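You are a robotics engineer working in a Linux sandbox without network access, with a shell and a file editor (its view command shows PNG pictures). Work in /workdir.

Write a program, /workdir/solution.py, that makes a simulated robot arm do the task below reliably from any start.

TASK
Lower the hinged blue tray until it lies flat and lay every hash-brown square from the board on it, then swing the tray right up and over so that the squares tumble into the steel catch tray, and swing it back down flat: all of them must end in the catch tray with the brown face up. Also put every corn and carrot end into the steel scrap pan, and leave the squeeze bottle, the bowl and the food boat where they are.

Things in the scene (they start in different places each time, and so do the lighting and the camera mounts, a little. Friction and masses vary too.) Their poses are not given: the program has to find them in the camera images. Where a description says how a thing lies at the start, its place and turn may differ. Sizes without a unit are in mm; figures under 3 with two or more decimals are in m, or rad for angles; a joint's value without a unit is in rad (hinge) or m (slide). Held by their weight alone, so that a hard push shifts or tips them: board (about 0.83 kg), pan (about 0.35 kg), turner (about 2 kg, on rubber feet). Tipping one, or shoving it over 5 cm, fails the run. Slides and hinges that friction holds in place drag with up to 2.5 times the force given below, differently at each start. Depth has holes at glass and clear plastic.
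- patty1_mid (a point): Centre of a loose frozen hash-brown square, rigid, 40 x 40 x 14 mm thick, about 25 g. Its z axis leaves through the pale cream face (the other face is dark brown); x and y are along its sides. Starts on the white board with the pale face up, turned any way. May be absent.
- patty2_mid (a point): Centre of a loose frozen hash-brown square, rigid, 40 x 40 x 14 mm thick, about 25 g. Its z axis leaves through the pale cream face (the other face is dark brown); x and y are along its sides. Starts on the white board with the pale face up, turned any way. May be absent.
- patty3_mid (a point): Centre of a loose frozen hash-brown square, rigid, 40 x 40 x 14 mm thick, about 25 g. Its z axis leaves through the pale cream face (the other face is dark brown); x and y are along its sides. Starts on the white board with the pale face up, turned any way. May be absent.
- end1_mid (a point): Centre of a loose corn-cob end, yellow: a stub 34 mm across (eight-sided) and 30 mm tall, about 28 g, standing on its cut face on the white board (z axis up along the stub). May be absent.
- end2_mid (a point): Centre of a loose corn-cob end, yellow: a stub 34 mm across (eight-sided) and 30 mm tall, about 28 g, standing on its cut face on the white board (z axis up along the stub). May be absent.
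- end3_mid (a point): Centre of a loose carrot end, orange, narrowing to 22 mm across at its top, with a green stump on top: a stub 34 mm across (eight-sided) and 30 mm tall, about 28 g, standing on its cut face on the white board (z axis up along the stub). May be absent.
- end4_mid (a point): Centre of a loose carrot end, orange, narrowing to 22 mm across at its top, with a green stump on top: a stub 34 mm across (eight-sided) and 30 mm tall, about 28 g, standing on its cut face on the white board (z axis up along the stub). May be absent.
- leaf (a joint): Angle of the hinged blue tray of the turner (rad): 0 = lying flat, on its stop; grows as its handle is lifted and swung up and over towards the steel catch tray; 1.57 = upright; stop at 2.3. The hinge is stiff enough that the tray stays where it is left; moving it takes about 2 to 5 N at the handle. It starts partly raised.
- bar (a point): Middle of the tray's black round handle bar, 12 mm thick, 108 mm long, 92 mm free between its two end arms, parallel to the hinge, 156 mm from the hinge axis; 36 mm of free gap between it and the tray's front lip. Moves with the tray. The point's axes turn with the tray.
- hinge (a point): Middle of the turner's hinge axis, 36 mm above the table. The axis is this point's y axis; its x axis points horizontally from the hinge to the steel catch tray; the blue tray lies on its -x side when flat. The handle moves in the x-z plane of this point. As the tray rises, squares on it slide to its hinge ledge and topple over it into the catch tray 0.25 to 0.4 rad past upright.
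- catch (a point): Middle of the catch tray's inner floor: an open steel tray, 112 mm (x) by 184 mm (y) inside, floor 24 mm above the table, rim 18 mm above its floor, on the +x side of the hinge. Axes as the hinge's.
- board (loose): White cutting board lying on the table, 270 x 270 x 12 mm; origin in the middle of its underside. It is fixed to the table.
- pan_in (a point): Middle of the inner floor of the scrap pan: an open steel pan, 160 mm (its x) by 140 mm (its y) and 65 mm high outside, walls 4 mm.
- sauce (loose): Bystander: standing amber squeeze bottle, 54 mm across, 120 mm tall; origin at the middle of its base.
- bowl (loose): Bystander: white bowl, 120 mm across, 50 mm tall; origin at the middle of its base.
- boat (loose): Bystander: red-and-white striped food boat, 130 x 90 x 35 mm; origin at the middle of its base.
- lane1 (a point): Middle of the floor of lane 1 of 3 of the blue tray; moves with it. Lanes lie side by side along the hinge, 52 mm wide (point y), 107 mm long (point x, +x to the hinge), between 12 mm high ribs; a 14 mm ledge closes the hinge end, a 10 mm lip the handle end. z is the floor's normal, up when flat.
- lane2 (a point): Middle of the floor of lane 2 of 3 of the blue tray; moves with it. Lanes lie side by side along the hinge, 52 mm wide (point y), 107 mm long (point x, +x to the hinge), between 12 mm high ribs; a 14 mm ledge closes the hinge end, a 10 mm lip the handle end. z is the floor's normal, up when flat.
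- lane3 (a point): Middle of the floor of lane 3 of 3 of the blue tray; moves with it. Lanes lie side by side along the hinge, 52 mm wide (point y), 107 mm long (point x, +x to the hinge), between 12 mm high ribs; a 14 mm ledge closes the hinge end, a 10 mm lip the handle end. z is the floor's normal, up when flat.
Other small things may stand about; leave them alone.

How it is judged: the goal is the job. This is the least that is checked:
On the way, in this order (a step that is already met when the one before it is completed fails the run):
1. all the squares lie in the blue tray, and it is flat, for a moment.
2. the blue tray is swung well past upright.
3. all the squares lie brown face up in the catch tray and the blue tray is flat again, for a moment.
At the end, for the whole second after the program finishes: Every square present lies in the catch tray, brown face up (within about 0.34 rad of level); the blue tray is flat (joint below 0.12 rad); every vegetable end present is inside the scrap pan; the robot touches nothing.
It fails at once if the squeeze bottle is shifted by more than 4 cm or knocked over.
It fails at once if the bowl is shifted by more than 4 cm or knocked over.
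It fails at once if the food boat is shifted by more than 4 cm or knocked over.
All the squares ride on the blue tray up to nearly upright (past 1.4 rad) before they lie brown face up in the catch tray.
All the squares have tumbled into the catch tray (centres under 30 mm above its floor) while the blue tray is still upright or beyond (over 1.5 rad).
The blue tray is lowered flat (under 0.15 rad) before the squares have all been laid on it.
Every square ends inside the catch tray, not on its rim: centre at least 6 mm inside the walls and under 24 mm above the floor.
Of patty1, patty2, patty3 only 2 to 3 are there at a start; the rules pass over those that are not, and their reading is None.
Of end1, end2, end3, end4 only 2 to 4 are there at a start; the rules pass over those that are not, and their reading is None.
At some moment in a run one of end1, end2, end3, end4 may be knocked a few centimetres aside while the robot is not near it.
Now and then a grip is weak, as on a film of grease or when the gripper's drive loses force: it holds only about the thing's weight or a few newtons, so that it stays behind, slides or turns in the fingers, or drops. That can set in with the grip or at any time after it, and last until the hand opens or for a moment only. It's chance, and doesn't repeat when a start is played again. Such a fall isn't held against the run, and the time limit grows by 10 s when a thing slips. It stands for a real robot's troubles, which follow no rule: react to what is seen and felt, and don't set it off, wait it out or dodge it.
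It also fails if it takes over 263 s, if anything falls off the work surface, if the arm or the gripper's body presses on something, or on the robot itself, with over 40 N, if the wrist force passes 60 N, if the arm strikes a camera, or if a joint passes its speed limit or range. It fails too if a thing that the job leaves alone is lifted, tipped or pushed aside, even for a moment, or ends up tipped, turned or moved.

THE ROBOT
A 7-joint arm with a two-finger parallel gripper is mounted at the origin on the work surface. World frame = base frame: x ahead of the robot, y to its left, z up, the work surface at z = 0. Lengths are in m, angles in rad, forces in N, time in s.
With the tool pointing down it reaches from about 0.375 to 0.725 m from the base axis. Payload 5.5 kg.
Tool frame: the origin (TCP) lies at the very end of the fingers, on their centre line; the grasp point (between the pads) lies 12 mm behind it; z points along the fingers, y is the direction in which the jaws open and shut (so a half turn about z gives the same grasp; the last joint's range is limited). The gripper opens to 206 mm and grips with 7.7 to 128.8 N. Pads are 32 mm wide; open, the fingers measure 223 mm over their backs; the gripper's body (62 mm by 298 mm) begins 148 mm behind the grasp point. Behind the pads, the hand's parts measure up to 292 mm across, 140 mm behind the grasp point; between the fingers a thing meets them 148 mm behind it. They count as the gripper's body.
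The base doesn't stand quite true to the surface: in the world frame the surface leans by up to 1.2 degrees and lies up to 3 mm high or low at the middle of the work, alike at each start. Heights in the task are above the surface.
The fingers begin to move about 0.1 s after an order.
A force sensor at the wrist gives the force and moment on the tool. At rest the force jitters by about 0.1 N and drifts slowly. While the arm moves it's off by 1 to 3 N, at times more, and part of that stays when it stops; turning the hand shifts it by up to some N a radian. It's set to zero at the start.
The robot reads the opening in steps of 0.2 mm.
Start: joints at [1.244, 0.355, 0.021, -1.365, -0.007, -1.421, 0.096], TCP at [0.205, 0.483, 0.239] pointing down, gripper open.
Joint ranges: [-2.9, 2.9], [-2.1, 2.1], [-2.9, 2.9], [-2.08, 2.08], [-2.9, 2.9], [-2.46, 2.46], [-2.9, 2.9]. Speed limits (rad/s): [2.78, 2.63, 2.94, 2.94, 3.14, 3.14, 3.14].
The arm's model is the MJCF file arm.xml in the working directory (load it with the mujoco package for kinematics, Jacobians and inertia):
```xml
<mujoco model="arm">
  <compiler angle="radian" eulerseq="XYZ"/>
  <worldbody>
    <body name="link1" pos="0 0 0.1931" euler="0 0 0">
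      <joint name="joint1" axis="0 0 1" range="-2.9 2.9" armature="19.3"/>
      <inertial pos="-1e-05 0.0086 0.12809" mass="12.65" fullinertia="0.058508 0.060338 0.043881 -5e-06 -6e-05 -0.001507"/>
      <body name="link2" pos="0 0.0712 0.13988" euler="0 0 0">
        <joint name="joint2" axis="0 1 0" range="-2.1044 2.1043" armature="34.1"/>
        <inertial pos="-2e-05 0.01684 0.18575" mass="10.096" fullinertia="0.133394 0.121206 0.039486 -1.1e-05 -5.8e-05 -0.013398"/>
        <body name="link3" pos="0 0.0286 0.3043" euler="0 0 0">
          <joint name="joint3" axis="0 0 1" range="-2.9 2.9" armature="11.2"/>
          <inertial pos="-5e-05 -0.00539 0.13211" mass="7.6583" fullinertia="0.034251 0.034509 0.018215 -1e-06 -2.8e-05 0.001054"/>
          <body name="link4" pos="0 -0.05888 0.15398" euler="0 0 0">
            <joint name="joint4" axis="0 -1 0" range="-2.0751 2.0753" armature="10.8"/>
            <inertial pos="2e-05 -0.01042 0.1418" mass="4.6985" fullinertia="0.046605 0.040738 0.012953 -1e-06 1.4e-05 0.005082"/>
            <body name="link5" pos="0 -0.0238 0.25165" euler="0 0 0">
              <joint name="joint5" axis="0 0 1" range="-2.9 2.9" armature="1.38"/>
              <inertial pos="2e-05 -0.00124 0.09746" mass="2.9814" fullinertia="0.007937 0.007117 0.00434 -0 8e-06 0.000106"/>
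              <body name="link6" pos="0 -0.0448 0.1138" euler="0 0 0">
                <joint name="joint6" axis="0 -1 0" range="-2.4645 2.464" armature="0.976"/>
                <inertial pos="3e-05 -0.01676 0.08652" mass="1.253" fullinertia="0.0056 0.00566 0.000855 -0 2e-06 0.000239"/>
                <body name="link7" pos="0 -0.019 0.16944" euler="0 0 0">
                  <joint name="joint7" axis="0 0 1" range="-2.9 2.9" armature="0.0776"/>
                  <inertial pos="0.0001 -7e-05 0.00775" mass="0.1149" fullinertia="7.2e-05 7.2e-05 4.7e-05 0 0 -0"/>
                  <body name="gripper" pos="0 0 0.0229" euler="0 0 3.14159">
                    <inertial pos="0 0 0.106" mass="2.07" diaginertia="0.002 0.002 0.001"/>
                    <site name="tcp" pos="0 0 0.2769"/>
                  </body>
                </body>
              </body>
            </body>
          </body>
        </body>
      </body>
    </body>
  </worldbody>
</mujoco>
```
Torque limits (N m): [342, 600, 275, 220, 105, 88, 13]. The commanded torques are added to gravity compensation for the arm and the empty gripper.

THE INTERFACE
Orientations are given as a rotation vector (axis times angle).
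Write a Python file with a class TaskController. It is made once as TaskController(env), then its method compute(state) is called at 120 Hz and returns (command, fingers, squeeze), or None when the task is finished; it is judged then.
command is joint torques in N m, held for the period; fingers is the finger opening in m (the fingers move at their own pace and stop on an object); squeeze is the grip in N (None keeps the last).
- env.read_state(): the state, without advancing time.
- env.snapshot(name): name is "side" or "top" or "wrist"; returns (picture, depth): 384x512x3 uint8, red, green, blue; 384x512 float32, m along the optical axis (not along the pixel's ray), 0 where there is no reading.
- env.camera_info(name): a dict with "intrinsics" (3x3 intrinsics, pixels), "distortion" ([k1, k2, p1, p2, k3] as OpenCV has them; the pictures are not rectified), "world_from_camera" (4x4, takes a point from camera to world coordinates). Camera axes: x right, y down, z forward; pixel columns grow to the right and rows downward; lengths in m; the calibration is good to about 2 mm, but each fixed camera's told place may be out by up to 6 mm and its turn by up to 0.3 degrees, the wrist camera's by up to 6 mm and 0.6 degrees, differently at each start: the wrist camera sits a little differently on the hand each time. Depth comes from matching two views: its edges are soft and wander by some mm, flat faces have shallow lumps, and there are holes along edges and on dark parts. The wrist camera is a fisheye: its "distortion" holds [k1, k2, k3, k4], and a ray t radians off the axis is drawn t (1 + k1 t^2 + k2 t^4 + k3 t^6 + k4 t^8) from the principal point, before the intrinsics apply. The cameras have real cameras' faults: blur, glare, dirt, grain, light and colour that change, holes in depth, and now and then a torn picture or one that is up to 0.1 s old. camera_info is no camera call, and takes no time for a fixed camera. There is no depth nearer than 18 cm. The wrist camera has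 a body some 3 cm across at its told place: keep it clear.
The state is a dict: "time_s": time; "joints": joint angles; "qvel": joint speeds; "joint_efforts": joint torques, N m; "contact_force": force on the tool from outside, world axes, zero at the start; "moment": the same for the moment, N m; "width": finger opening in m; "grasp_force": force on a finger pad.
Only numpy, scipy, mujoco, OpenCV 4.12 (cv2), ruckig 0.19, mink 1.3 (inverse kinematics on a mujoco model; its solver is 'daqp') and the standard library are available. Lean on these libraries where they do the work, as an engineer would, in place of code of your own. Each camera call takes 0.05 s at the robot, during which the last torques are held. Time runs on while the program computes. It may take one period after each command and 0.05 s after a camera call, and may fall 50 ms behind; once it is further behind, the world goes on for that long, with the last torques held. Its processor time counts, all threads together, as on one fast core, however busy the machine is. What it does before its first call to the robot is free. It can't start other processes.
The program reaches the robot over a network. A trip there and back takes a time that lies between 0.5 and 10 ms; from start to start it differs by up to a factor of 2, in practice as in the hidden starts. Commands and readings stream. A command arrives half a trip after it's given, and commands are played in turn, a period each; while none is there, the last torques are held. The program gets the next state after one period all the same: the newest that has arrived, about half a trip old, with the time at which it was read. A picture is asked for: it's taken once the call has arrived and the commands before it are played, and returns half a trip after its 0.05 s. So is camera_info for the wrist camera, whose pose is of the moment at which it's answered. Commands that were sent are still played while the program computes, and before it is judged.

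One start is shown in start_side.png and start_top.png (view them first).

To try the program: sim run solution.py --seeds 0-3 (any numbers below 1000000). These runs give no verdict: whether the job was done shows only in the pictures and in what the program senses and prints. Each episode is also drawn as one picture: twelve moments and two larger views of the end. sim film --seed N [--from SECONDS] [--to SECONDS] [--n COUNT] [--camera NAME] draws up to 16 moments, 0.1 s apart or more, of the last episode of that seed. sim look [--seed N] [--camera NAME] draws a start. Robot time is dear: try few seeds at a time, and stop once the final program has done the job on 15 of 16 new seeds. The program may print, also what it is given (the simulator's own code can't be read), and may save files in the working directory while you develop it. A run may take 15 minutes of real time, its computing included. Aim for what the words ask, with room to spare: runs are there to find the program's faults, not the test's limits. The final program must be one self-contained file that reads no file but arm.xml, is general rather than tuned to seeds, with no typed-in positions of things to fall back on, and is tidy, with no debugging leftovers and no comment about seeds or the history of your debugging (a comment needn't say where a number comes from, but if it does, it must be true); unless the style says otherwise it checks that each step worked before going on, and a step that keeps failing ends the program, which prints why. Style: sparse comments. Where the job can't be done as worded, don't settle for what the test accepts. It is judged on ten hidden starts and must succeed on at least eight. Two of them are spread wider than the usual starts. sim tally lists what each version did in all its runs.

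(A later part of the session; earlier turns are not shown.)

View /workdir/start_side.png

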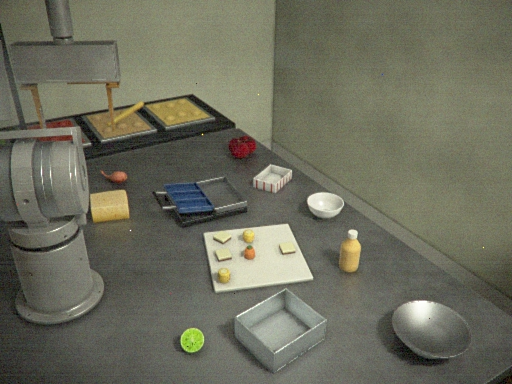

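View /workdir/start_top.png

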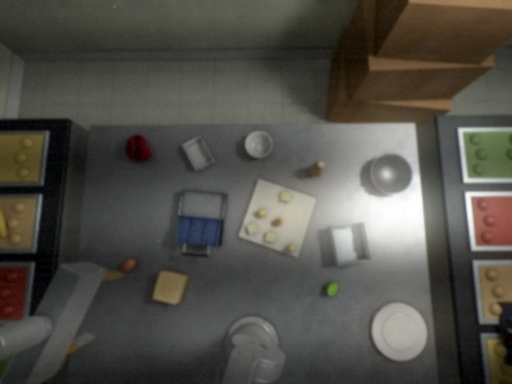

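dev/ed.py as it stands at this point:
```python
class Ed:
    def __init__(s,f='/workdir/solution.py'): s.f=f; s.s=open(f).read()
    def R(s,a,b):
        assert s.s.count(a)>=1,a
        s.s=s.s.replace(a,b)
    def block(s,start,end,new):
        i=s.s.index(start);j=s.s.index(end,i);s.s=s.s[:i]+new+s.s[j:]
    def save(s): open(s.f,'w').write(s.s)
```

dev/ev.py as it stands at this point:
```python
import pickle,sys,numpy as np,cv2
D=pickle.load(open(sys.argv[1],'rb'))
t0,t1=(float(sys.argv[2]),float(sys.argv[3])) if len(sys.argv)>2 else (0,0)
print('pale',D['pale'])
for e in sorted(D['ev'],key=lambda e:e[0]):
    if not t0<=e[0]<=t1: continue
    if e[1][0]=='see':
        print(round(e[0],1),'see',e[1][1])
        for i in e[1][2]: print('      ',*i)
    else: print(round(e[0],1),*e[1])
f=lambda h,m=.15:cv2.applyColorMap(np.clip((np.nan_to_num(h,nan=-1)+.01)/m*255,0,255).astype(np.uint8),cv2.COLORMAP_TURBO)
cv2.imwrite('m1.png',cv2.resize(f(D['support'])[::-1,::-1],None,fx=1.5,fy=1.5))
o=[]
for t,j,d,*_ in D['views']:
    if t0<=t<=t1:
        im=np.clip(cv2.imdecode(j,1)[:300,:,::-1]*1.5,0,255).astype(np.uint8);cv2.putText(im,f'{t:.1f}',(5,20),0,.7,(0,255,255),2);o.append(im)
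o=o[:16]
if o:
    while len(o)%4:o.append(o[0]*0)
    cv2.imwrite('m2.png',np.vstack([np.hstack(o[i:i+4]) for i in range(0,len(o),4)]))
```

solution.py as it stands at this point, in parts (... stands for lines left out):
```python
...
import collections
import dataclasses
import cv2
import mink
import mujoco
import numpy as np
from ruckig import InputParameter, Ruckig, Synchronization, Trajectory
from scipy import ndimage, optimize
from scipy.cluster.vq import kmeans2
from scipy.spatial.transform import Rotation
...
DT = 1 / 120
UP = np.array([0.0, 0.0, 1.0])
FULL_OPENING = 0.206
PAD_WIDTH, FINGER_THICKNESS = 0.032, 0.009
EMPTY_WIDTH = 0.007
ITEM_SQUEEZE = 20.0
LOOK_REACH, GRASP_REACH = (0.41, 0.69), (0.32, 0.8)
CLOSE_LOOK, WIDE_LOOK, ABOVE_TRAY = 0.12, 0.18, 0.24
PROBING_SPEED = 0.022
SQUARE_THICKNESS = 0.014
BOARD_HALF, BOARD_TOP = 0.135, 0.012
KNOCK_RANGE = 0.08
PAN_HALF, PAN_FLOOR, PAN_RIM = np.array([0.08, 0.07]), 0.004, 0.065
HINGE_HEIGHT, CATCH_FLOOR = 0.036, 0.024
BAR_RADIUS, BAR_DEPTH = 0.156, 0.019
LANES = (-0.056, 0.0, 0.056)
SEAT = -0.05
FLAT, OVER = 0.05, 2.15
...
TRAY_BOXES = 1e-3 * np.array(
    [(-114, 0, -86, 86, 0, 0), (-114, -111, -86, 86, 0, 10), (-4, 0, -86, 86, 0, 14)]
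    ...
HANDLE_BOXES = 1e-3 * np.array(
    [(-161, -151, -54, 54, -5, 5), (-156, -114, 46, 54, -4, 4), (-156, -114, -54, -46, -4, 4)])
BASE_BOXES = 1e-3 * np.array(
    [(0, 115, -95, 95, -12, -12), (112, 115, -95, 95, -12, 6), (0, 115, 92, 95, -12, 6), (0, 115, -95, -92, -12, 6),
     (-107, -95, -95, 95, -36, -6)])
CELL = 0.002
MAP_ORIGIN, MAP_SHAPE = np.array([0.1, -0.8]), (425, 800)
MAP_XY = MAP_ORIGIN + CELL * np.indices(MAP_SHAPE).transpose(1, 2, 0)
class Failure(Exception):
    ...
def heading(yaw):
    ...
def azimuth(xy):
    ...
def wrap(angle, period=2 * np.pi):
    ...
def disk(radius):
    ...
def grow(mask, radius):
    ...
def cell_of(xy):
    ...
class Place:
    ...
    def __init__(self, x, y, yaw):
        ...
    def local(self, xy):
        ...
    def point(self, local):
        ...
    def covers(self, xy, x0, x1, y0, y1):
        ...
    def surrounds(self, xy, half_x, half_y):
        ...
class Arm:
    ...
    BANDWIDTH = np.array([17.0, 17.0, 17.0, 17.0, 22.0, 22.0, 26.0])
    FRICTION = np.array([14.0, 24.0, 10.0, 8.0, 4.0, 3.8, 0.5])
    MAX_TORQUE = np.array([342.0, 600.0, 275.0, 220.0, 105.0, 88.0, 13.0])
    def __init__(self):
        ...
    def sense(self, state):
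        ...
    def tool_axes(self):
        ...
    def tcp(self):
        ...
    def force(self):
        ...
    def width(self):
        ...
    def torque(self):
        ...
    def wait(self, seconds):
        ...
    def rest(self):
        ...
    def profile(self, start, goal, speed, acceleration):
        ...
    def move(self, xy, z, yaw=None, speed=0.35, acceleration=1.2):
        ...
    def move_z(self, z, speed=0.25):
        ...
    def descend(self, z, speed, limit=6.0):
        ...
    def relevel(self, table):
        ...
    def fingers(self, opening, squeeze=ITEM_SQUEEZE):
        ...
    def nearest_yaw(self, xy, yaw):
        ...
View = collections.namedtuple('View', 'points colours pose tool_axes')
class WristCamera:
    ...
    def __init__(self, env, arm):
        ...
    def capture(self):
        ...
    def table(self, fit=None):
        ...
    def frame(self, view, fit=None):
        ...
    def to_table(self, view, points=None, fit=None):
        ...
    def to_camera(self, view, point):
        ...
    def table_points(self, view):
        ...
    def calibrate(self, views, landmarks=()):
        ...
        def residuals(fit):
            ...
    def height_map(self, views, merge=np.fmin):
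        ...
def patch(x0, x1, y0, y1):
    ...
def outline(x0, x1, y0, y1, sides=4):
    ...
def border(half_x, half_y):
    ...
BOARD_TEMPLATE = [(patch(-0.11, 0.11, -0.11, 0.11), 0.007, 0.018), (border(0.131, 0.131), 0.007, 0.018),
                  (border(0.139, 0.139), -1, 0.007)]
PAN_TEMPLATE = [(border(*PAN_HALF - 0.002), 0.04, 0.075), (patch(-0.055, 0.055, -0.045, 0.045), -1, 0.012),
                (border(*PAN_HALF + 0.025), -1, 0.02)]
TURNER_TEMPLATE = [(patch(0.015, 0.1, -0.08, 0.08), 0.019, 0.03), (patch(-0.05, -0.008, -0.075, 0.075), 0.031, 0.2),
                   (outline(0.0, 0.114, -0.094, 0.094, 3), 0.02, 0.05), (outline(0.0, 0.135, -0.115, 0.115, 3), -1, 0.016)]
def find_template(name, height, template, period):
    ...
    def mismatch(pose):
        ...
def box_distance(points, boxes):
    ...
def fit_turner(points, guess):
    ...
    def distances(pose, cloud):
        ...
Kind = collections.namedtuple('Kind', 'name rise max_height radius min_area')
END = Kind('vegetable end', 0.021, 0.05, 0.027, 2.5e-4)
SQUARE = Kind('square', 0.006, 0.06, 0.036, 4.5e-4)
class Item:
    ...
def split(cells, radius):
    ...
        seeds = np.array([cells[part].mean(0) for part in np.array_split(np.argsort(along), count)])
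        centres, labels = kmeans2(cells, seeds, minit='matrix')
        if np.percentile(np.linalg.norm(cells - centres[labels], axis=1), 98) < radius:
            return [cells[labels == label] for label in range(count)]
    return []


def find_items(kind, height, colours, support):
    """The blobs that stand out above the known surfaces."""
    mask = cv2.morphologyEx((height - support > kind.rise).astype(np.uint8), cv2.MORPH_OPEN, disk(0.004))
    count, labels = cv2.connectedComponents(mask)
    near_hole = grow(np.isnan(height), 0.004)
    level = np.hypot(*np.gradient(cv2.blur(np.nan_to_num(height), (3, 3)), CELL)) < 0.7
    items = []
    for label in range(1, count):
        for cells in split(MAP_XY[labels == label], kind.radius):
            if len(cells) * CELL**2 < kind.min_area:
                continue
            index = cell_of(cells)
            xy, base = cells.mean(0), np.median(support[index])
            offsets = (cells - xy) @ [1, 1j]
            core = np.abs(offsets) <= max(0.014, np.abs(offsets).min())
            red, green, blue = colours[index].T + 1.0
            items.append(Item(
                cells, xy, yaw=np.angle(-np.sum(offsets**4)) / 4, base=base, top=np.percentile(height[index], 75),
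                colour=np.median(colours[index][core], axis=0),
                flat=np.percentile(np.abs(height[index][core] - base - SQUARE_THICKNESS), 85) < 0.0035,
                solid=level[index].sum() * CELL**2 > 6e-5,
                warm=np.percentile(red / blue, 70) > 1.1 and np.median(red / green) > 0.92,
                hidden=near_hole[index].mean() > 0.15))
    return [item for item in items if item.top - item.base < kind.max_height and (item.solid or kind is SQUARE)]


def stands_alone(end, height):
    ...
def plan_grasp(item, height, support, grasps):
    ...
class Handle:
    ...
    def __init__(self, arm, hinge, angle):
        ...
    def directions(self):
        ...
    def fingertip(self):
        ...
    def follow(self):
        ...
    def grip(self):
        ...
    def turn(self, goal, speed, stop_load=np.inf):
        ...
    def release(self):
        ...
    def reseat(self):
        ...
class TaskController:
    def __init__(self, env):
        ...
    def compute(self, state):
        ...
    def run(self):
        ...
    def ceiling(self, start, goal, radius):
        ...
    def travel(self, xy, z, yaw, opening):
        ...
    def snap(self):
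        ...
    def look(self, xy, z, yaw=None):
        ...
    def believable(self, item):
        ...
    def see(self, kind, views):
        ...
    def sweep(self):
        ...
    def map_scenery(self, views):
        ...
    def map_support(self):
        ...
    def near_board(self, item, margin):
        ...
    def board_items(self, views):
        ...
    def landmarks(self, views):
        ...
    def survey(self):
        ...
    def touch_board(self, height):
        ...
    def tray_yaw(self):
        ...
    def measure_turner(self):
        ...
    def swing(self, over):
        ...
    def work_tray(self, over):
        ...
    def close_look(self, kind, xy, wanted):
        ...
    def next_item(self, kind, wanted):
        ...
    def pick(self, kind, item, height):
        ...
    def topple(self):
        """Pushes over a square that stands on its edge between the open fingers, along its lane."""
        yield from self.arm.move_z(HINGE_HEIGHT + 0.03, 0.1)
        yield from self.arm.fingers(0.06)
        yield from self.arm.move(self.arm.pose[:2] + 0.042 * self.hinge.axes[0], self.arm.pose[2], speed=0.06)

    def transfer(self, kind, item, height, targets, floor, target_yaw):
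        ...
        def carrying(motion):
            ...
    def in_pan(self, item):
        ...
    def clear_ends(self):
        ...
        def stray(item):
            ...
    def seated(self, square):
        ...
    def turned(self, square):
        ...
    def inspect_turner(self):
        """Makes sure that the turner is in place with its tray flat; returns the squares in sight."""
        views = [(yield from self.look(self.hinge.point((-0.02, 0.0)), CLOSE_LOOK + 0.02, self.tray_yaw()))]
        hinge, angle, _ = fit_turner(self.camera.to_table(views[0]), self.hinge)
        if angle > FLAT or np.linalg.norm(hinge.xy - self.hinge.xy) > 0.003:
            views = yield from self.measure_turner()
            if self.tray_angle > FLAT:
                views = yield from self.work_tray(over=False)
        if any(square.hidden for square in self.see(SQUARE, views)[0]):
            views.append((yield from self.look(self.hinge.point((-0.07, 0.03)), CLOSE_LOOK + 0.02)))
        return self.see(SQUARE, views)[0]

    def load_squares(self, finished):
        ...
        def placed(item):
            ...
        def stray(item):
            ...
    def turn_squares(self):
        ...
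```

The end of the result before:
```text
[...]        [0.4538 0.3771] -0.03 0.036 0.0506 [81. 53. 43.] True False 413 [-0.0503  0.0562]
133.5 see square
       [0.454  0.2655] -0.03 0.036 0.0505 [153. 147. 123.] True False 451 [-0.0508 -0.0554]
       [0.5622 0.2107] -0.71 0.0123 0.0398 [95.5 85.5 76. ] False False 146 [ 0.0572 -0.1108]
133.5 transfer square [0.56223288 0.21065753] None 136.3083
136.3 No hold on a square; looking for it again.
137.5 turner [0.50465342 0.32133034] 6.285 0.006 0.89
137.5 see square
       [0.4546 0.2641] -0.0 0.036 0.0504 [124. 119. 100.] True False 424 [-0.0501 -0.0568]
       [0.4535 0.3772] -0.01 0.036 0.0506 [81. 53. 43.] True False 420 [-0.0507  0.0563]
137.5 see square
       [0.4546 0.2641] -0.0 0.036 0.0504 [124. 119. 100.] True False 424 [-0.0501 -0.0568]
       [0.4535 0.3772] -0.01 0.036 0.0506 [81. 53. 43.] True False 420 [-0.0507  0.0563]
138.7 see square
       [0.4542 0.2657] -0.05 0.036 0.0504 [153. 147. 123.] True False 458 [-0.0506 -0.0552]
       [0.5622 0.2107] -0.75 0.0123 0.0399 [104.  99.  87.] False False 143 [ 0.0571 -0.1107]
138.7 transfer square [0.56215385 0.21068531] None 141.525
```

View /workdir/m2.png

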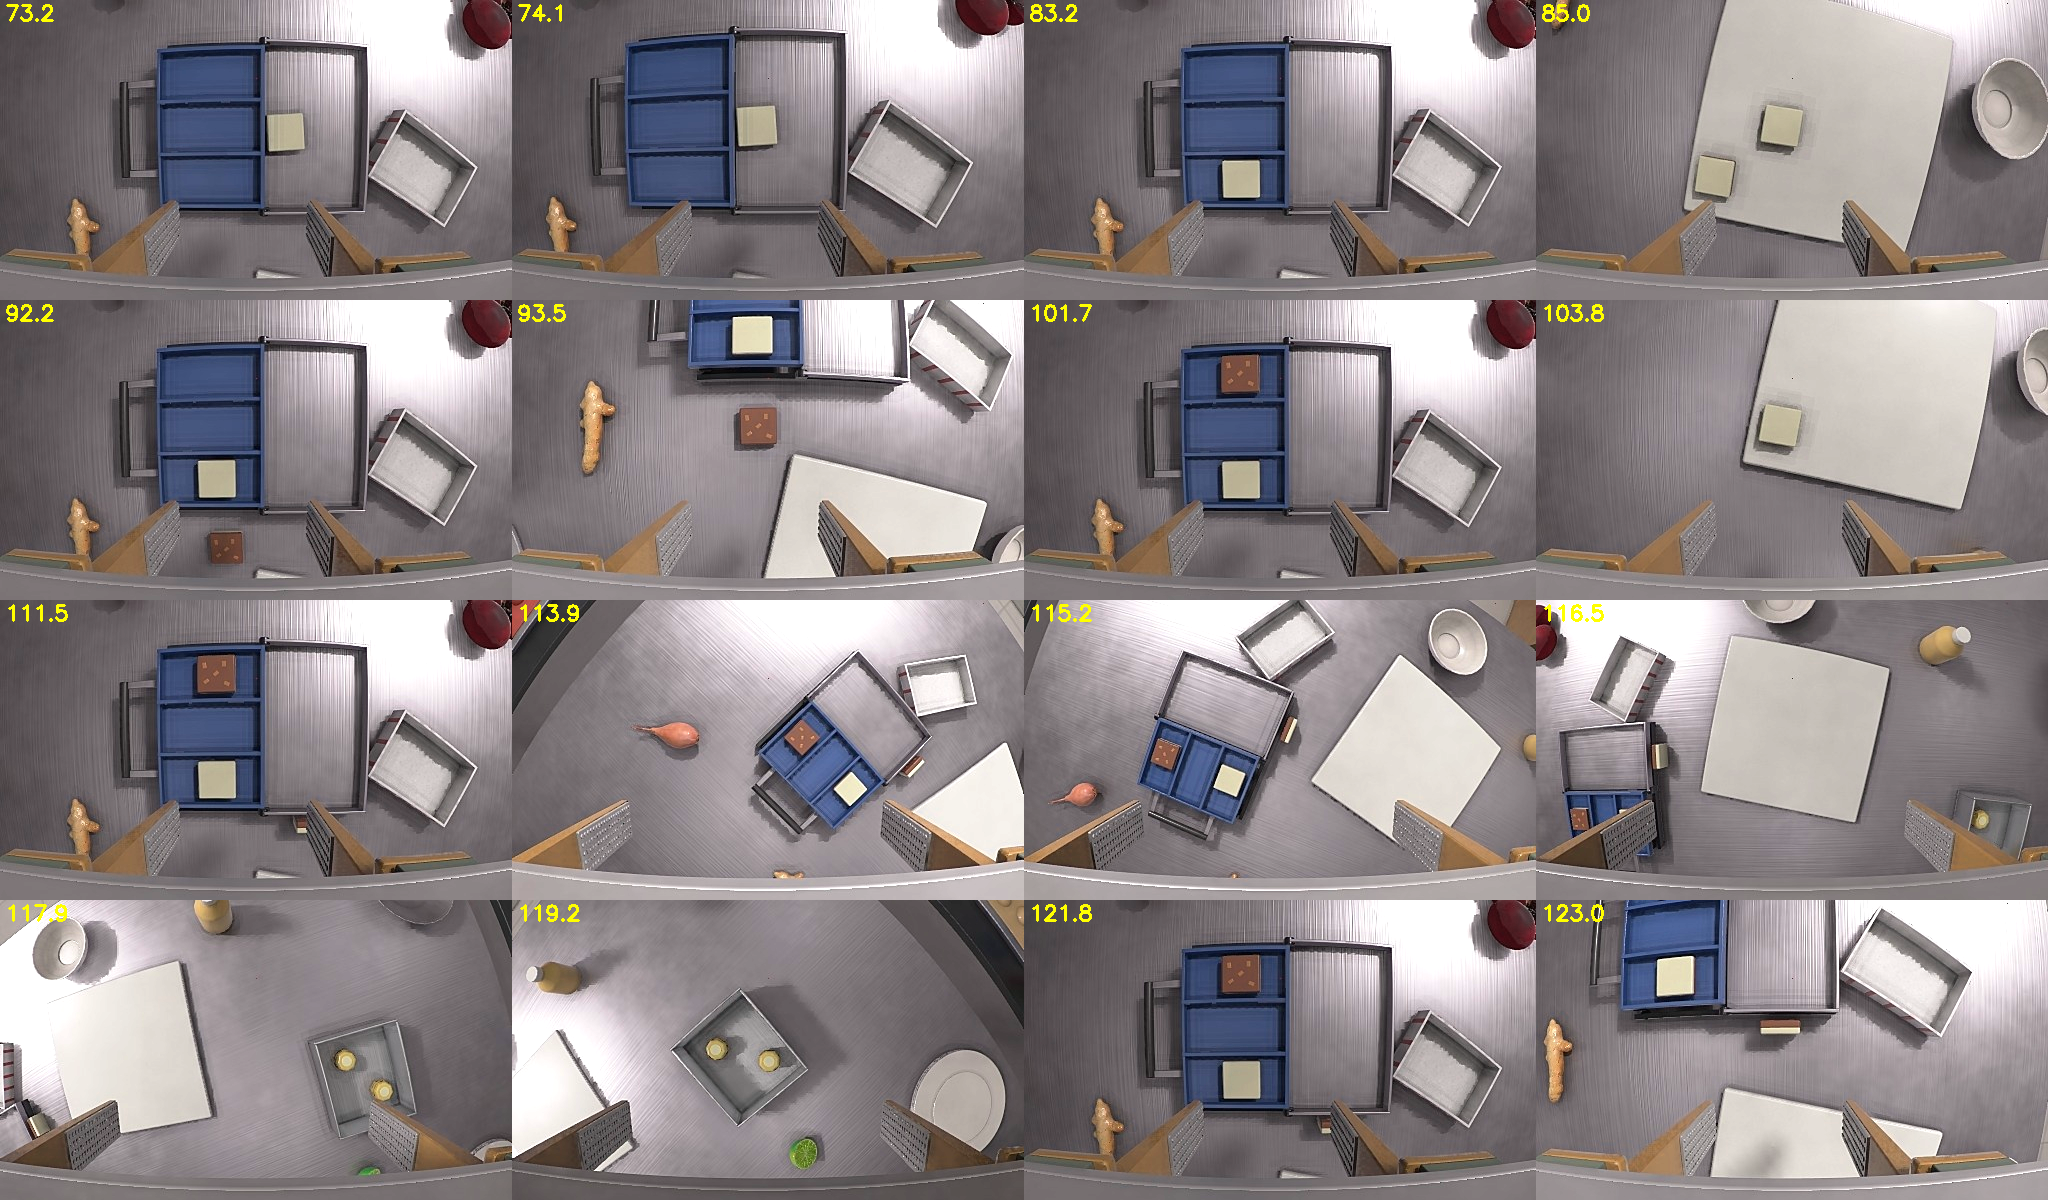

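```bash
cd /workdir; python - <<'E'
import sys;sys.path.insert(0,'dev')
from ed import Ed
e=Ed();R=e.R;block=e.block
R("yaw=np.angle(-np.sum(offsets**4)) / 4,","yaw=side_direction(offsets),")
R("def find_items(",'''def side_direction(offsets):
    """The direction of a side of an oblong or square blob, from its complex moments."""
    stretch = np.sum(offsets**2) / np.sum(np.abs(offsets)**2)
    return np.angle(stretch) / 2 if abs(stretch) > 0.3 else np.angle(-np.sum(offsets**4)) / 4


def find_items(''')
R("self.arm.pose[:2] + 0.042 * self.hinge.axes[0]","self.arm.pose[:2] - 0.042 * self.hinge.axes[0]")
R("""        if any(square.hidden for square in self.see(SQUARE, views)[0]):
            views.append((yield from self.look(self.hinge.point((-0.07, 0.03)), CLOSE_LOOK + 0.02)))
        return self.see(SQUARE, views)[0]
""","""        squares = self.see(SQUARE, views)[0]
        if any(square.hidden for square in squares):
            views.append((yield from self.look(self.hinge.point((-0.07, 0.03)), CLOSE_LOOK + 0.02)))
            squares = self.see(SQUARE, views)[0]
        return squares
""")
e.save()
E
sed -i 's/s.todo=\[.*$/s.todo=[((.05,-.1),.046)]/' dev/fault2.py
cat solution.py dev/tail.py dev/fault2.py > dev/f4.py; sim run dev/f4.py --seeds 3; python dev/ev.py $(ls -t data/r_*|head -1) 70 200 | cut -c1-150 | grep -v turner | head -70
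```

```bash
cd /workdir; sed -n '/^class Handle/,$p' solution.py
```

```text
seed 3: ran (143.89 s, 4.75 s of it while the program computed)
  peaks (forces smoothed over 0.04 s; joint_speed as a share of its limit): {'wrist_N': 30.92, 'joint_speed': 0.71}
  printed:
    [  15.1] Found 3 squares and 2 vegetable ends.
    [  21.8] fit [ 0.0036  0.0044  0.0027 -0.0006  0.0005 -0.0178 -0.0023  0.0029] lift -0.0025 board [ 0.6016 -0.016 ] pan [ 0.4093 -0.3819]
    [  25.5] turner [0.5047 0.3215] 6.286 0.348 0.96
    [  36.3] turner [0.5045 0.3213] 6.2857 0.004 0.97
    [  65.2] turner [0.5044 0.3213] 6.287 0.005 0.98
    [  66.7] INJECT ((0.05, -0.1), 0.046)
    [  73.7] turner [0.5047 0.3214] 6.2844 0.005 0.98
    [  83.7] turner [0.5047 0.3215] 6.2854 0.005 0.94
    [  94.7] turner [0.5045 0.3212] 6.2864 0.006 0.89
    [ 105.1] turner [0.5045 0.3212] 6.2839 0.006 0.89
    [ 116.8] turner [0.494  0.3146] 6.2464 -0.116 0.41
    [ 119.8] turner [0.4574 0.2619] 5.6464 -0.142 0.48
    [ 122.3] turner [0.3589 0.2633] 1.5689 0.006 0.9
    [ 132.8] turner [0.3587 0.2633] 1.5724 0.007 0.85
    [ 136.9] No hold on a square; looking for it again.
    [ 138.0] turner [0.3586 0.2631] 1.5708 0.007 0.86
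    [ 141.1] Stopped: a square cannot be found.
    /workdir/data/r_18756_17763.pkl
seed 3 drawn, picture: /workdir/pics/film_22_3.png
1 run
pale [109. 104.  87.]
73.7 see square
75.6 see square
       [ 0.484  -0.0803] -0.16 0.012 0.026 [122. 117.  99.] True False 433 [-0.0215 -0.4015]
       [ 0.5572 -0.0257] -0.15 0.012 0.0261 [125. 121. 101.] True False 426 [ 0.0518 -0.3471]
75.6 transfer square [ 0.55721596 -0.02569484] [0.45467563 0.26516363] 82.95
83.7 see square
       [0.4546 0.265 ] 0.02 0.036 0.0504 [125. 120. 101.] True False 422 [-0.0501 -0.0561]
85.7 see square
       [ 0.4842 -0.0789] -0.18 0.012 0.0261 [129. 125. 105.] True False 417 [-0.0214 -0.4001]
85.7 transfer square [ 0.48415827 -0.07888729] [0.45439583 0.37716328] 93.725
94.7 see square
       [0.4545 0.2641] 0.05 0.036 0.0506 [125. 120. 100.] True False 422 [-0.0501 -0.057 ]
       [0.4543 0.3774] -0.03 0.036 0.0505 [129. 125. 104.] True False 434 [-0.0501  0.0563]
102.4 see square
       [ 0.3703 -0.4043] -0.15 0.004 0.0337 [135. 120.  73.] False False 257 [-0.136  -0.7252]
       [ 0.4455 -0.3599] -0.29 0.004 0.033 [126.5 112.5  69. ] False False 277 [-0.0608 -0.6811]
       [0.4545 0.2649] -0.02 0.036 0.05 [149. 143. 120.] True False 381 [-0.0502 -0.0562]
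       [0.4538 0.377 ] 0.01 0.036 0.0499 [150. 144. 121.] True False 418 [-0.0506  0.0558]
       [0.5628 0.2085] 0.02 0.0112 0.0381 [82. 64. 56.] False False 160 [ 0.058  -0.1129]
105.1 see square
       [0.4544 0.2641] 0.03 0.036 0.0505 [124. 119. 100.] True False 423 [-0.0503 -0.057 ]
       [0.4542 0.3778] -0.01 0.036 0.0505 [129. 124. 104.] True False 428 [-0.0502  0.0566]
106.3 see square
       [0.4541 0.2658] 0.02 0.036 0.0506 [154. 149. 125.] True False 443 [-0.0506 -0.0554]
       [0.5638 0.2081] 0.09 0.0112 0.0396 [96. 67. 56.] False False 165 [ 0.059  -0.1133]
106.3 transfer square [0.56381818 0.20814545] [0.45453573 0.32116346] 116.0083
122.3 see square
       [0.3045 0.2135] 0.05 0.036 0.0498 [114. 110.  93.] True False 378 [-0.0499  0.0544]
       [0.4097 0.2148] 0.02 0.036 0.0499 [119. 114.  95.] True False 375 [-0.0484 -0.0509]
       [0.5023 0.3184] -0.05 0.0 0.0137 [75. 50. 42.] True False 381 [ 0.0553 -0.1433]
124.3 see square
       [0.3007 0.2182] 0.42 0.036 0.0503 [118. 113.  95.] True False 361 [-0.0452  0.0581]
       [0.5018 0.3175] 0.01 0.0 0.014 [77. 50. 41.] True False 423 [ 0.0545 -0.1427]
124.3 transfer square [0.50175887 0.31748936] [0.35882867 0.21329609] 132.025
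132.8 see square
       [0.311  0.2178] -0.93 0.036 0.0503 [145. 140. 118.] True True 232 [-0.0456  0.0478]
       [0.3577 0.2124] -0.07 0.036 0.0505 [92. 61. 51.] True False 441 [-0.0509  0.0011]
       [0.411  0.2144] 0.03 0.036 0.0504 [154. 149. 125.] True False 411 [-0.0488 -0.0521]
133.6 see square
       [0.3065 0.2166] -0.56 0.036 0.0503 [140. 134. 114.] True False 322 [-0.0468  0.0524]
       [0.3579 0.2131] -0.06 0.036 0.0503 [88. 58. 49.] True False 410 [-0.0502  0.001 ]
       [0.4108 0.2143] 0.01 0.036 0.0503 [147. 140. 118.] True False 404 [-0.0489 -0.052 ]
134.5 see square
       [0.3132 0.2122] -1.55 0.036 0.0505 [138. 133. 112.] True False 237 [-0.0511  0.0456]
       [0.3588 0.2128] -0.08 0.036 0.0505 [88. 58. 49.] True False 441 [-0.0505 -0.    ]
       [0.4108 0.2138] 0.02 0.036 0.0506 [151. 145. 122.] True False 407 [-0.0494 -0.052 ]
134.5 transfer square [0.31321519 0.21223629] None 137.2667
136.9 No hold on a square; looking for it again.
138.0 see square
       [0.3126 0.2166] -1.06 0.036 0.0503 [142. 136. 115.] True True 218 [-0.0468  0.0463]
       [0.3582 0.2129] -0.05 0.036 0.0505 [90. 60. 49.] True False 436 [-0.0504  0.0007]
       [0.4112 0.2146] 0.03 0.036 0.0505 [151. 145. 122.] True False 411 [-0.0486 -0.0524]
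138.8 see square
       [0.3067 0.217 ] -0.55 0.036 0.0504 [140. 134. 113.] True False 311 [-0.0464  0.0522]
       [0.3583 0.2129] -0.08 0.036 0.0503 [87. 58. 49.] True False 422 [-0.0504  0.0005]
       [0.4107 0.2147] 0.0 0.036 0.0504 [146. 140. 118.] True False 389 [-0.0485 -0.0519]
139.7 see square
       [0.3124 0.2121] -1.56 0.036 0.0504 [147. 141. 119.] True False 255 [-0.0513  0.0464]
       [0.3587 0.2131] -0.03 0.036 0.0505 [94. 62. 52.] True False 446 [-0.0502  0.0001]
       [0.4112 0.2138] 0.02 0.036 0.0506 [157. 153. 130.] True False 415 [-0.0494 -0.0523]
140.3 see square
       [0.3158 0.2145] -1.38 0.036 0.0504 [142. 136. 116.] True True 178 [-0.0489  0.0431]
       [0.3584 0.2129] -0.04 0.036 0.0505 [90. 60. 49.] True False 434 [-0.0504  0.0005]
       [0.4111 0.2141] 0.02 0.036 0.0505 [153. 148. 124.] True False 421 [-0.0491 -0.0522]
141.1 see square
       [0.3106 0.212 ] 1.51 0.036 0.0503 [142. 137. 116.] True False 289 [-0.0514  0.0483]
       [0.3589 0.2126] -0.02 0.036 0.0504 [90. 60. 49.] True False 412 [-0.0507 -0.0001]
       [0.4107 0.2138] 0.05 0.036 0.0504 [153. 148. 125.] True False 394 [-0.0494 -0.0519]
141.1 Stopped: a square cannot be found.
```

```text
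class Handle:
    """Leads the tray's bar along its arc, with the hand upright and the bar turning between the pads."""

    def __init__(self, arm, hinge, angle):
        self.arm, self.hinge, self.angle = arm, hinge, angle
        self.give = np.zeros(2)  # away from the hinge, along the hinge
        self.bias, self.load = None, 0.0

    def directions(self):
        """Away from the hinge, along the hinge, and the way up the arc."""
        x, sin, cos = heading(self.hinge.yaw), np.sin(self.angle), np.cos(self.angle)
        return np.array([sin * UP - cos * x, np.cross(UP, x), cos * UP + sin * x])

    def fingertip(self):
        return np.append(self.hinge.xy, HINGE_HEIGHT - BAR_DEPTH) + (self.give + [BAR_RADIUS, 0]) @ self.directions()[:2]

    def follow(self):
        """Yields to forces across the arc; returns False if the bar is lost or binds."""
        arm = self.arm
        force = self.directions() @ (arm.force - self.bias)
        steep = np.sin(self.angle)**2
        # The bar tends to roll along a pad. A light grip lets it skid, and its push upwards is partly resisted.
        arm.squeeze = np.interp(self.angle, [0.3, 0.9], [20.0, 8.0])
        excess = force[:2] - np.clip(force[:2], [-2.5 + steep, -1.5], [-0.5 + 6 * steep**3, 1.5])
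        mobility = np.array([0.0025 - 0.0015 * steep, 0.001])
        self.give = np.clip(self.give + mobility * excess * DT, [-0.008 - 0.02 * (1 - steep), -0.008], 0.008)
        self.load = force[2]
        arm.pose[:3] = self.fingertip()
        return arm.width > EMPTY_WIDTH and np.linalg.norm(force) < 28 and force[0] * steep > -10

    def grip(self):
        yield from self.arm.wait(0.15)
        self.bias = self.arm.force
        for _ in self.arm.fingers(0.0):
            self.follow()
            yield
        return self.follow()

    def turn(self, goal, speed, stop_load=np.inf):
        for self.angle, *_ in self.arm.profile([self.angle, 0, 0, 0], [goal, 0, 0, 0], speed, 1.0):
            if not self.follow():
                return False
            if self.load > stop_load:
                break
            yield
        return True

    def release(self):
        self.arm.pose[:3] = self.arm.tcp
        yield from self.arm.fingers(0.03)

    def reseat(self):
        """With the tray steep, lets go and takes back the depth that the bar has rolled down the pads."""
        yield from self.release()
        self.angle -= self.give[0] / np.tan(self.angle) / BAR_RADIUS
        self.give[0] = 0
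        tip = self.fingertip()
        yield from self.arm.move(tip[:2], tip[2], speed=PROBING_SPEED)
        return (yield from self.grip())


class TaskController:
    def __init__(self, env):
        self.env = env
        self.arm = Arm()
        self.camera = None
        self.board = self.pan = self.hinge = None
        self.tray_angle = None
        self.scenery = self.support = self.modelled = self.surveyed = None
        self.counts, self.hints, self.blocked = {}, {}, []
        self.pale = None
        self.job = self.run()

    def compute(self, state):
        self.arm.sense(state)
        try:
            next(self.job)
        except StopIteration:
            return None
        return self.arm.torque(), self.arm.opening, self.arm.squeeze

    def run(self):
        try:
            self.camera = WristCamera(self.env, self.arm)
            yield from self.survey()
            yield from self.measure_turner()
            yield from self.work_tray(over=False)
            yield from self.clear_ends()
            yield from self.turn_squares()
            if not (yield from self.clear_ends()):
                raise Failure('not all the vegetable ends can be seen in the pan')
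            print('Done: the squares are turned and the ends are in the pan.')
        except Failure as failure:
            print(f'Stopped: {failure}.')
        yield from self.arm.move_z(max(self.arm.pose[2], ABOVE_TRAY))
        yield from self.arm.wait(0.2)

    # Looking

    def ceiling(self, start, goal, radius):
        """The height of the tallest thing beside a straight way."""
        way = np.zeros(MAP_SHAPE, np.uint8)
        cv2.line(way, *(tuple(map(int, cell_of(end)[::-1])) for end in (start, goal)), 1, round(2 * radius / CELL))
        return max(self.support[way > 0].max(), 0.05)

    def travel(self, xy, z, yaw, opening):
        """Moves the empty hand over whatever is in the way; the fingers only move once they are clear."""
        arm = self.arm
        clear = self.ceiling(arm.pose[:2], xy, max(arm.width, opening) / 2 + 0.025) + 0.025
        if arm.pose[2] < clear:
            yield from arm.move_z(clear)
        arm.opening = opening
        yield from arm.move(xy, max(z, clear), yaw)
        if z < clear:
            yield from arm.fingers(opening)
            yield from arm.move_z(z)

    def snap(self):
        yield from self.arm.wait(0.12)
        yield from self.arm.rest()
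        return self.camera.capture()

    def look(self, xy, z, yaw=None):
        """Takes a view with the camera as nearly above xy as the arm's reach allows."""
        if yaw is None:
            yaw = np.clip(self.arm.pose[3], azimuth(xy) - 1.9, azimuth(xy) + 1.9)
        spot = xy - self.camera.overhang * heading(yaw)[:2]
        spot *= np.clip(np.linalg.norm(spot), *LOOK_REACH) / np.linalg.norm(spot)
        opening = FULL_OPENING if z >= WIDE_LOOK else 0.1
        yield from self.travel(spot, max(z, self.ceiling(spot, spot, opening / 2 + 0.025) + 0.025), yaw, opening)
        return (yield from self.snap())

    def believable(self, item):
        """Out on the table, only something food-like on ground that the survey saw bare can be a lost item."""
        return self.modelled[cell_of(item.xy)] or (
            item.solid and item.warm and self.surveyed[cell_of(item.cells)].mean() > 0.85
            and GRASP_REACH[0] < np.linalg.norm(item.xy) < GRASP_REACH[1])

    def see(self, kind, views):
        height, colours = self.camera.height_map(views)
        return list(filter(self.believable, find_items(kind, height, colours, self.support))), height

    def sweep(self):
        """Views of the whole reachable table."""
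        views = []
        yield from self.arm.move_z(0.3)
        self.arm.opening = FULL_OPENING
        for bearing in np.linspace(0.8, -0.8, 5) * (1 if self.arm.pose[1] > 0 else -1):
            yield from self.arm.move(0.53 * heading(bearing)[:2], 0.3, bearing)
            views.append((yield from self.snap()))
        return views

    def map_scenery(self, views):
        """Finds the board, the pan and the turner, and records what else stands on the table."""
        tallest = np.nan_to_num(self.camera.height_map(views, np.fmax)[0])
        height = self.camera.height_map(views)[0]
        self.board = find_template('board', height, BOARD_TEMPLATE, np.pi / 2)
        self.pan = find_template('scrap pan', tallest, PAN_TEMPLATE, np.pi)
        self.hinge = find_template('turner', height, TURNER_TEMPLATE, 2 * np.pi)
        self.modelled = ((self.board.surrounds(MAP_XY, BOARD_HALF, BOARD_HALF) & (tallest < 0.055))
                         | self.hinge.covers(MAP_XY, -0.18, 0.125, -0.105, 0.105) | self.pan.surrounds(MAP_XY, *PAN_HALF))
        others = np.where(self.modelled | (tallest < 0.006), 0, tallest)
        self.scenery = cv2.dilate(cv2.morphologyEx(others, cv2.MORPH_OPEN, disk(0.002)), disk(0.006))
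        self.surveyed = self.modelled | np.isfinite(height)
        self.map_support()

    def map_support(self):
        """Heights of everything but the loose items; a tray that isn't flat fills its whole sweep."""
        support = self.scenery.copy()
        pan = self.pan.surrounds(MAP_XY, *PAN_HALF + 0.003)
        surfaces = [(self.board.surrounds(MAP_XY, BOARD_HALF + 0.003, BOARD_HALF + 0.003), BOARD_TOP),
                    (pan, PAN_FLOOR), (pan & ~self.pan.surrounds(MAP_XY, *PAN_HALF - 0.009), PAN_RIM),
                    (self.hinge.covers(MAP_XY, -0.125, 0.125, -0.105, 0.105), CATCH_FLOOR)]
        if self.tray_angle is None or self.tray_angle > FLAT:
            surfaces.append((self.hinge.covers(MAP_XY, -0.165, 0.115, -0.09, 0.09), HINGE_HEIGHT + BAR_RADIUS + 0.01))
        for region, top in surfaces:
            support[region] = np.maximum(support[region], top)
        near = self.hinge.surrounds(MAP_XY, 0.18, 0.11)
        xy, tops = MAP_XY[near], support[near]
        for box in np.vstack([TRAY_BOXES, HANDLE_BOXES, BASE_BOXES]):
            region = self.hinge.covers(xy, *box[:4] + [-0.003, 0.003, -0.003, 0.003])
            tops[region] = np.maximum(tops[region], HINGE_HEIGHT + box[5])
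        support[near] = tops
        self.support = support

    def near_board(self, item, margin):
        return self.board.surrounds(item.xy, BOARD_HALF + margin, BOARD_HALF + margin)

    def board_items(self, views):
        """The ends on the board or just knocked off it, and the squares on it."""
        height, colours = self.camera.height_map(views)
        bare = BOARD_TOP * self.board.surrounds(MAP_XY, BOARD_HALF + 0.003, BOARD_HALF + 0.003)
        ends = [end for end in find_items(END, height, colours, bare)
                if self.near_board(end, -0.015) or (self.near_board(end, KNOCK_RANGE) and stands_alone(end, height))]
        for end in ends:
            height[np.linalg.norm(MAP_XY - end.xy, axis=2) < 0.024] = 0
        return ends, [item for item in find_items(SQUARE, height, colours, bare) if item.flat and self.near_board(item, 0)]

    def landmarks(self, views):
        groups = []
        for view in views:
            height = self.camera.height_map([view])[0]
            for item in sum(self.board_items([view]), []):
                if item.hidden:
                    continue
                crown = item.cells[height[cell_of(item.cells)] > item.top - 0.005].mean(0)
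                sighting = view, self.camera.to_camera(view, np.append(crown, item.top))
                group = next((group for xy, group in groups if np.linalg.norm(xy - item.xy) < 0.025), None)
                if group is None:
                    groups.append((item.xy, [sighting]))
                else:
                    group.append(sighting)
        return [group for _, group in groups if len(group) > 1]

    def survey(self):
        arm, camera = self.arm, self.camera
        views = yield from self.sweep()
        camera.calibrate(views)
        self.map_scenery(views)
        yield from arm.relevel(camera.table())
        close = []
        for turn in (-1.6, -0.5, 0.5, 1.6):
            yaw = azimuth(self.board.xy) + turn
            close.append((yield from self.look(self.board.xy + 0.02 * heading(yaw)[:2], WIDE_LOOK, yaw)))
        landmarks = self.landmarks(close)
        if len(landmarks) < 2:
            raise Failure('too few things seen on the board to calibrate the camera')
        camera.calibrate(views + close, landmarks)
        self.map_scenery(views + close)
        ends, squares = self.board_items(close)
        # An end that is knocked aside meanwhile is missing from the merged views, and must not count as scenery.
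        sightings = [ends] + [self.board_items([view])[0] for view in close[::-1]]
        ends = max(sightings, key=len)
        for end in sum(sightings, []):
            if not self.near_board(end, -0.02):
                self.scenery[(np.linalg.norm(MAP_XY - end.xy, axis=2) < 0.036) & (self.scenery < end.top + 0.012)] = 0
        self.map_support()
        if not squares:
            raise Failure('no squares seen on the board')
        for kind, items in ((END, ends), (SQUARE, squares)):
            self.counts[kind], self.hints[kind] = len(items), [item.xy for item in items]
        self.pale = np.median([square.colour for square in squares], axis=0)
        print(f'Found {len(squares)} squares and {len(ends)} vegetable ends.')
        yield from arm.relevel(camera.table())
        yield from self.touch_board(camera.height_map(close[-2:], np.fmax)[0])

    def touch_board(self, height):
        """Finds the camera's height error by touching a bare spot of the board."""
        arm = self.arm
        bare = self.board.surrounds(MAP_XY, BOARD_HALF, BOARD_HALF) & (np.abs(height - BOARD_TOP) < 0.005)
        room = np.minimum(cv2.distanceTransform(bare.astype(np.uint8), cv2.DIST_L2, 5) * CELL, 0.045)
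        spot = MAP_XY.reshape(-1, 2)[np.argmax(room - 0.1 * np.abs(np.linalg.norm(MAP_XY, axis=2) - 0.53))]
        yield from arm.rest()
        yield from self.travel(spot, 0.08, arm.pose[3], 0.01)
        yield from arm.fingers(0.01)
        yield from arm.move_z(BOARD_TOP + 0.013, 0.12)
        yield from arm.wait(0.2)
        contact = yield from arm.descend(BOARD_TOP - 0.012, 0.008, 3.0)
        yield from arm.move_z(0.08)
        if contact is None:
            raise Failure('the board is not where the camera sees it')
        self.camera.lift += contact - BOARD_TOP
        yield from arm.relevel(self.camera.table())

    # The tray

    def tray_yaw(self):
        """The hand's yaw with the jaws across the bar."""
        middle = azimuth(self.hinge.xy) + 0.6
        return middle + wrap(self.hinge.yaw + np.pi / 2 - middle, np.pi)

    def measure_turner(self):
        views = []
        yield from self.arm.move_z(ABOVE_TRAY)
        for spots in ([(0.03, 0.01), (-0.08, 0.01)], [(-0.12, -0.04), (0.08, -0.04)]):
            for spot in spots:
                views.append((yield from self.look(self.hinge.point(spot), ABOVE_TRAY, self.tray_yaw())))
            guess = self.hinge
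            if len(views) > 2:
                guess = find_template('turner', self.camera.height_map(views)[0], TURNER_TEMPLATE, 2 * np.pi)
            hinge, angle, share = fit_turner(np.vstack([self.camera.to_table(view) for view in views]), guess)
            if share > 0.6:
                self.hinge, self.tray_angle = hinge, angle
                self.map_support()
                return views
        raise Failure('cannot make out the turner')

    def swing(self, over):
        """Takes the bar, swings the tray over if asked, and lays it flat. Returns whether it went over."""
        arm = self.arm
        handle = Handle(arm, self.hinge, max(self.tray_angle, 0.0))
        tip = handle.fingertip()
        yield from self.travel(tip[:2], max(tip[2] + 0.06, 0.1), self.tray_yaw(), 0.034)
        yield from arm.fingers(0.034)
        yield from arm.move_z(tip[2] + 0.031)
        yield from arm.wait(0.1)
        if (yield from arm.descend(tip[2], PROBING_SPEED)) is not None:
            return False
        held, went_over = (yield from handle.grip()), False
        if held and over:
            went_over = (yield from handle.turn(1.6, 0.5)) and (yield from handle.turn(OVER, 0.35))
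            held = went_over and (yield from handle.reseat())
        if held and (yield from handle.turn(min(handle.angle, 0.08), 0.5)):
            yield from handle.turn(-0.12, 0.06, stop_load=max(handle.load, 3.0) + 5.0)
        yield from handle.release()
        return went_over

    def work_tray(self, over):
        """Leaves the tray flat, after swinging it over if asked; returns views of the result."""
        for _ in range(6):
            if (yield from self.swing(over)):
                over = False
            views = yield from self.measure_turner()
            if not over and self.tray_angle < FLAT:
                return views
            print(f'The tray stands at {self.tray_angle:.2f} rad; gripping it again.')
        raise Failure('the tray will not follow the hand')

    # Loose items

    def close_look(self, kind, xy, wanted):
        """Looks straight down on the wanted item nearest to xy; returns it and the height map, or None."""
        views = []
        for attempt in range(3):
            aside = 0.04 * len(views) * heading(self.arm.pose[3] + np.pi / 2 + 2.0 * attempt)[:2]
            view = yield from self.look(xy + aside, CLOSE_LOOK)
            items, height = self.see(kind, views + [view])
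            item = min(filter(wanted, items), key=lambda item: np.linalg.norm(item.xy - xy), default=None)
            if item is None:
                return None
            if np.linalg.norm(item.xy - xy) < 0.04:
                if not item.hidden:
                    break
                views.append(view)
            xy = item.xy
        return item, height

    def next_item(self, kind, wanted):
        hints = self.hints[kind]
        while hints:
            hints.sort(key=lambda xy: -np.linalg.norm(xy - self.arm.pose[:2]))
            found = yield from self.close_look(kind, hints.pop(), wanted)
            if found:
                hints[:] = [xy for xy in hints if np.linalg.norm(xy - found[0].xy) > 0.02]
                return found
        return None

    def pick(self, kind, item, height):
        arm, grasps = self.arm, []
        turns, shifts = (2, [0.0]) if kind is SQUARE else (24, [0.0, -0.007, 0.007])
        for yaw in (arm.nearest_yaw(item.xy, item.yaw + np.pi * k / turns) for k in range(turns)):
            repeats = sum(np.linalg.norm(item.xy - tried.xy) < 0.012 and abs(wrap(yaw - tried.yaw, np.pi)) < 0.1
                          for tried in self.blocked)
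            grasps += [(Place(*item.xy + shift * heading(yaw)[:2], yaw),
                        0.001 * abs(yaw - arm.pose[3]) + 0.7 * abs(shift) + 0.04 * repeats) for shift in shifts]
        place, opening, tip, clear = plan_grasp(item, height, self.support, grasps)
        yield from arm.rest()
        yield from self.travel(place.xy, max(clear + 0.03, 0.075), place.yaw, opening)
        yield from arm.fingers(opening)
        yield from arm.move_z(clear + 0.007, 0.15)
        contact = yield from arm.descend(tip, PROBING_SPEED)
        if contact is None or contact < item.top - 0.005:
            yield from arm.wait(0.1)
            yield from arm.fingers(0.0)
        else:
            self.blocked.append(place)

    def topple(self):
        """Pushes over a square that stands on its edge between the open fingers, along its lane."""
        yield from self.arm.move_z(HINGE_HEIGHT + 0.03, 0.1)
        yield from self.arm.fingers(0.06)
        yield from self.arm.move(self.arm.pose[:2] - 0.042 * self.hinge.axes[0], self.arm.pose[2], speed=0.06)

    def transfer(self, kind, item, height, targets, floor, target_yaw):
        """Sets an item down on the first target that feels free and returns that target.

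        If the item is lost on the way, notes where to look for it and returns None.
        """
        arm = self.arm
        yield from self.pick(kind, item, height)
        hang = arm.pose[2] - item.base
        last_held = item.xy

        def carrying(motion):
            nonlocal last_held
            for _ in motion:
                if arm.width > max(max(arm.widths) - 0.002, EMPTY_WIDTH):
                    last_held = arm.tcp[:2]
                yield
            return arm.opening == 0 and arm.width > EMPTY_WIDTH

        for target in targets:
            carry = self.ceiling(arm.pose[:2], target, 0.05) + hang + 0.015
            held = ((yield from carrying(arm.move_z(carry, 0.15)))
                    and (yield from carrying(arm.move(target, carry, arm.nearest_yaw(target, target_yaw), 0.25, 0.7)))
                    and (yield from carrying(arm.move_z(min(carry, floor + hang + 0.042), 0.15)))
                    and (yield from carrying(arm.descend(floor + hang + 0.001, PROBING_SPEED, 5.0))))
            if not held or arm.pose[2] < floor + hang + 0.018:
                break
        if held:
            on_edge = kind is SQUARE and arm.width < 2 * SQUARE_THICKNESS
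            yield from arm.fingers(arm.width + 0.012)
            if on_edge:
                yield from self.topple()
        else:
            print(f'No hold on a {kind.name}; looking for it again.')
            self.hints[kind].append(last_held)
        yield from arm.move_z(max(arm.pose[2], 0.09))
        return target if held else None

    def in_pan(self, item):
        return self.pan.surrounds(item.xy, *PAN_HALF)

    def clear_ends(self):
        """Puts the ends in the pan; returns whether all of them are seen there."""
        def stray(item):
            return not self.in_pan(item)

        slots = [self.pan.point(slot) for slot in ((0.034, 0.026), (-0.034, -0.026), (0.034, -0.026), (-0.034, 0.026))]
        filled, swept = [], False
        for _ in range(self.counts[END] + 9):
            found = yield from self.next_item(END, stray)
            if found:
                slots.sort(key=lambda xy: -min((np.linalg.norm(xy - other) for other in filled), default=0))
                slot = yield from self.transfer(END, *found, slots, PAN_FLOOR, self.pan.yaw + np.pi / 2)
                if slot is not None:
                    filled.append(slot)
                    continue
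            filled = [end.xy for end in self.see(END, [(yield from self.look(self.pan.xy, WIDE_LOOK))])[0] if self.in_pan(end)]
            if self.hints[END]:
                continue
            ends = list(filter(stray, self.see(END, [(yield from self.look(self.board.xy, WIDE_LOOK))])[0]))
            complete = len(filled) >= self.counts[END]
            if complete:
                ends = [end for end in ends if self.near_board(end, KNOCK_RANGE)]
            elif not ends and not swept:
                swept = True
                ends = list(filter(stray, self.see(END, (yield from self.sweep()))[0]))
            if not ends:
                return complete
            self.hints[END] = [end.xy for end in ends]
        raise Failure('a vegetable end cannot be got into the pan')

    def seated(self, square):
        x, y = self.hinge.local(square.xy)
        return (square.flat and -0.1 < x < -0.015 and np.abs(y - np.array(LANES)).min() < 0.01
                and abs(wrap(square.yaw - self.hinge.yaw, np.pi / 2)) < 0.3)

    def turned(self, square):
        red, green = square.colour[:2] / self.pale[:2]
        return square.flat and self.hinge.covers(square.xy, 0.008, 0.104, -0.084, 0.084) and green < 0.9 * red

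    def inspect_turner(self):
        """Makes sure that the turner is in place with its tray flat; returns the squares in sight."""
        views = [(yield from self.look(self.hinge.point((-0.02, 0.0)), CLOSE_LOOK + 0.02, self.tray_yaw()))]
        hinge, angle, _ = fit_turner(self.camera.to_table(views[0]), self.hinge)
        if angle > FLAT or np.linalg.norm(hinge.xy - self.hinge.xy) > 0.003:
            views = yield from self.measure_turner()
            if self.tray_angle > FLAT:
                views = yield from self.work_tray(over=False)
        squares = self.see(SQUARE, views)[0]
        if any(square.hidden for square in squares):
            views.append((yield from self.look(self.hinge.point((-0.07, 0.03)), CLOSE_LOOK + 0.02)))
            squares = self.see(SQUARE, views)[0]
        return squares

    def load_squares(self, finished):
        """Seats every square that isn't finished in a lane of its own."""
        def placed(item):
            return self.seated(item) or finished(item)

        def stray(item):
            return not placed(item) and not self.in_pan(item)

        swept = False
        for _ in range(self.counts[SQUARE] + 9):
            squares = yield from self.inspect_turner()
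            if sum(map(placed, squares)) >= self.counts[SQUARE]:
                return
            self.hints[SQUARE] += [square.xy for square in squares if stray(square)]
            found = yield from self.next_item(SQUARE, stray)
            if found:
                taken = [self.hinge.local(square.xy)[1] for square in squares
                         if np.linalg.norm(square.xy - found[0].xy) > 0.02
                         and self.hinge.covers(square.xy, -0.12, 0.12, -0.1, 0.1) and (placed(square) or square.base > 0.03)]
                lane = max(LANES, key=lambda y: min((abs(y - other) for other in taken), default=-y))
                yield from self.transfer(SQUARE, *found, [self.hinge.point((SEAT, lane))], HINGE_HEIGHT, self.tray_yaw())
            elif not swept:
                swept = True
                self.hints[SQUARE] = [item.xy for item in self.see(SQUARE, (yield from self.sweep()))[0] if stray(item)]
            else:
                raise Failure('a square cannot be found')
        raise Failure('a square cannot be laid in the tray')

    def turn_squares(self):
        squares = self.board_items([(yield from self.look(self.board.xy, WIDE_LOOK))])[1]
        if len(squares) >= self.counts[SQUARE]:
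            self.counts[SQUARE], self.hints[SQUARE] = len(squares), [square.xy for square in squares]
        for attempt in range(3):
            yield from self.load_squares(self.turned if attempt else lambda square: False)
            views = yield from self.work_tray(over=True)
            if sum(map(self.turned, self.see(SQUARE, views)[0])) >= self.counts[SQUARE]:
                return
            print('Not every square lies brown face up in the catch tray; trying again.')
        raise Failure('a square keeps landing wrongly')
```

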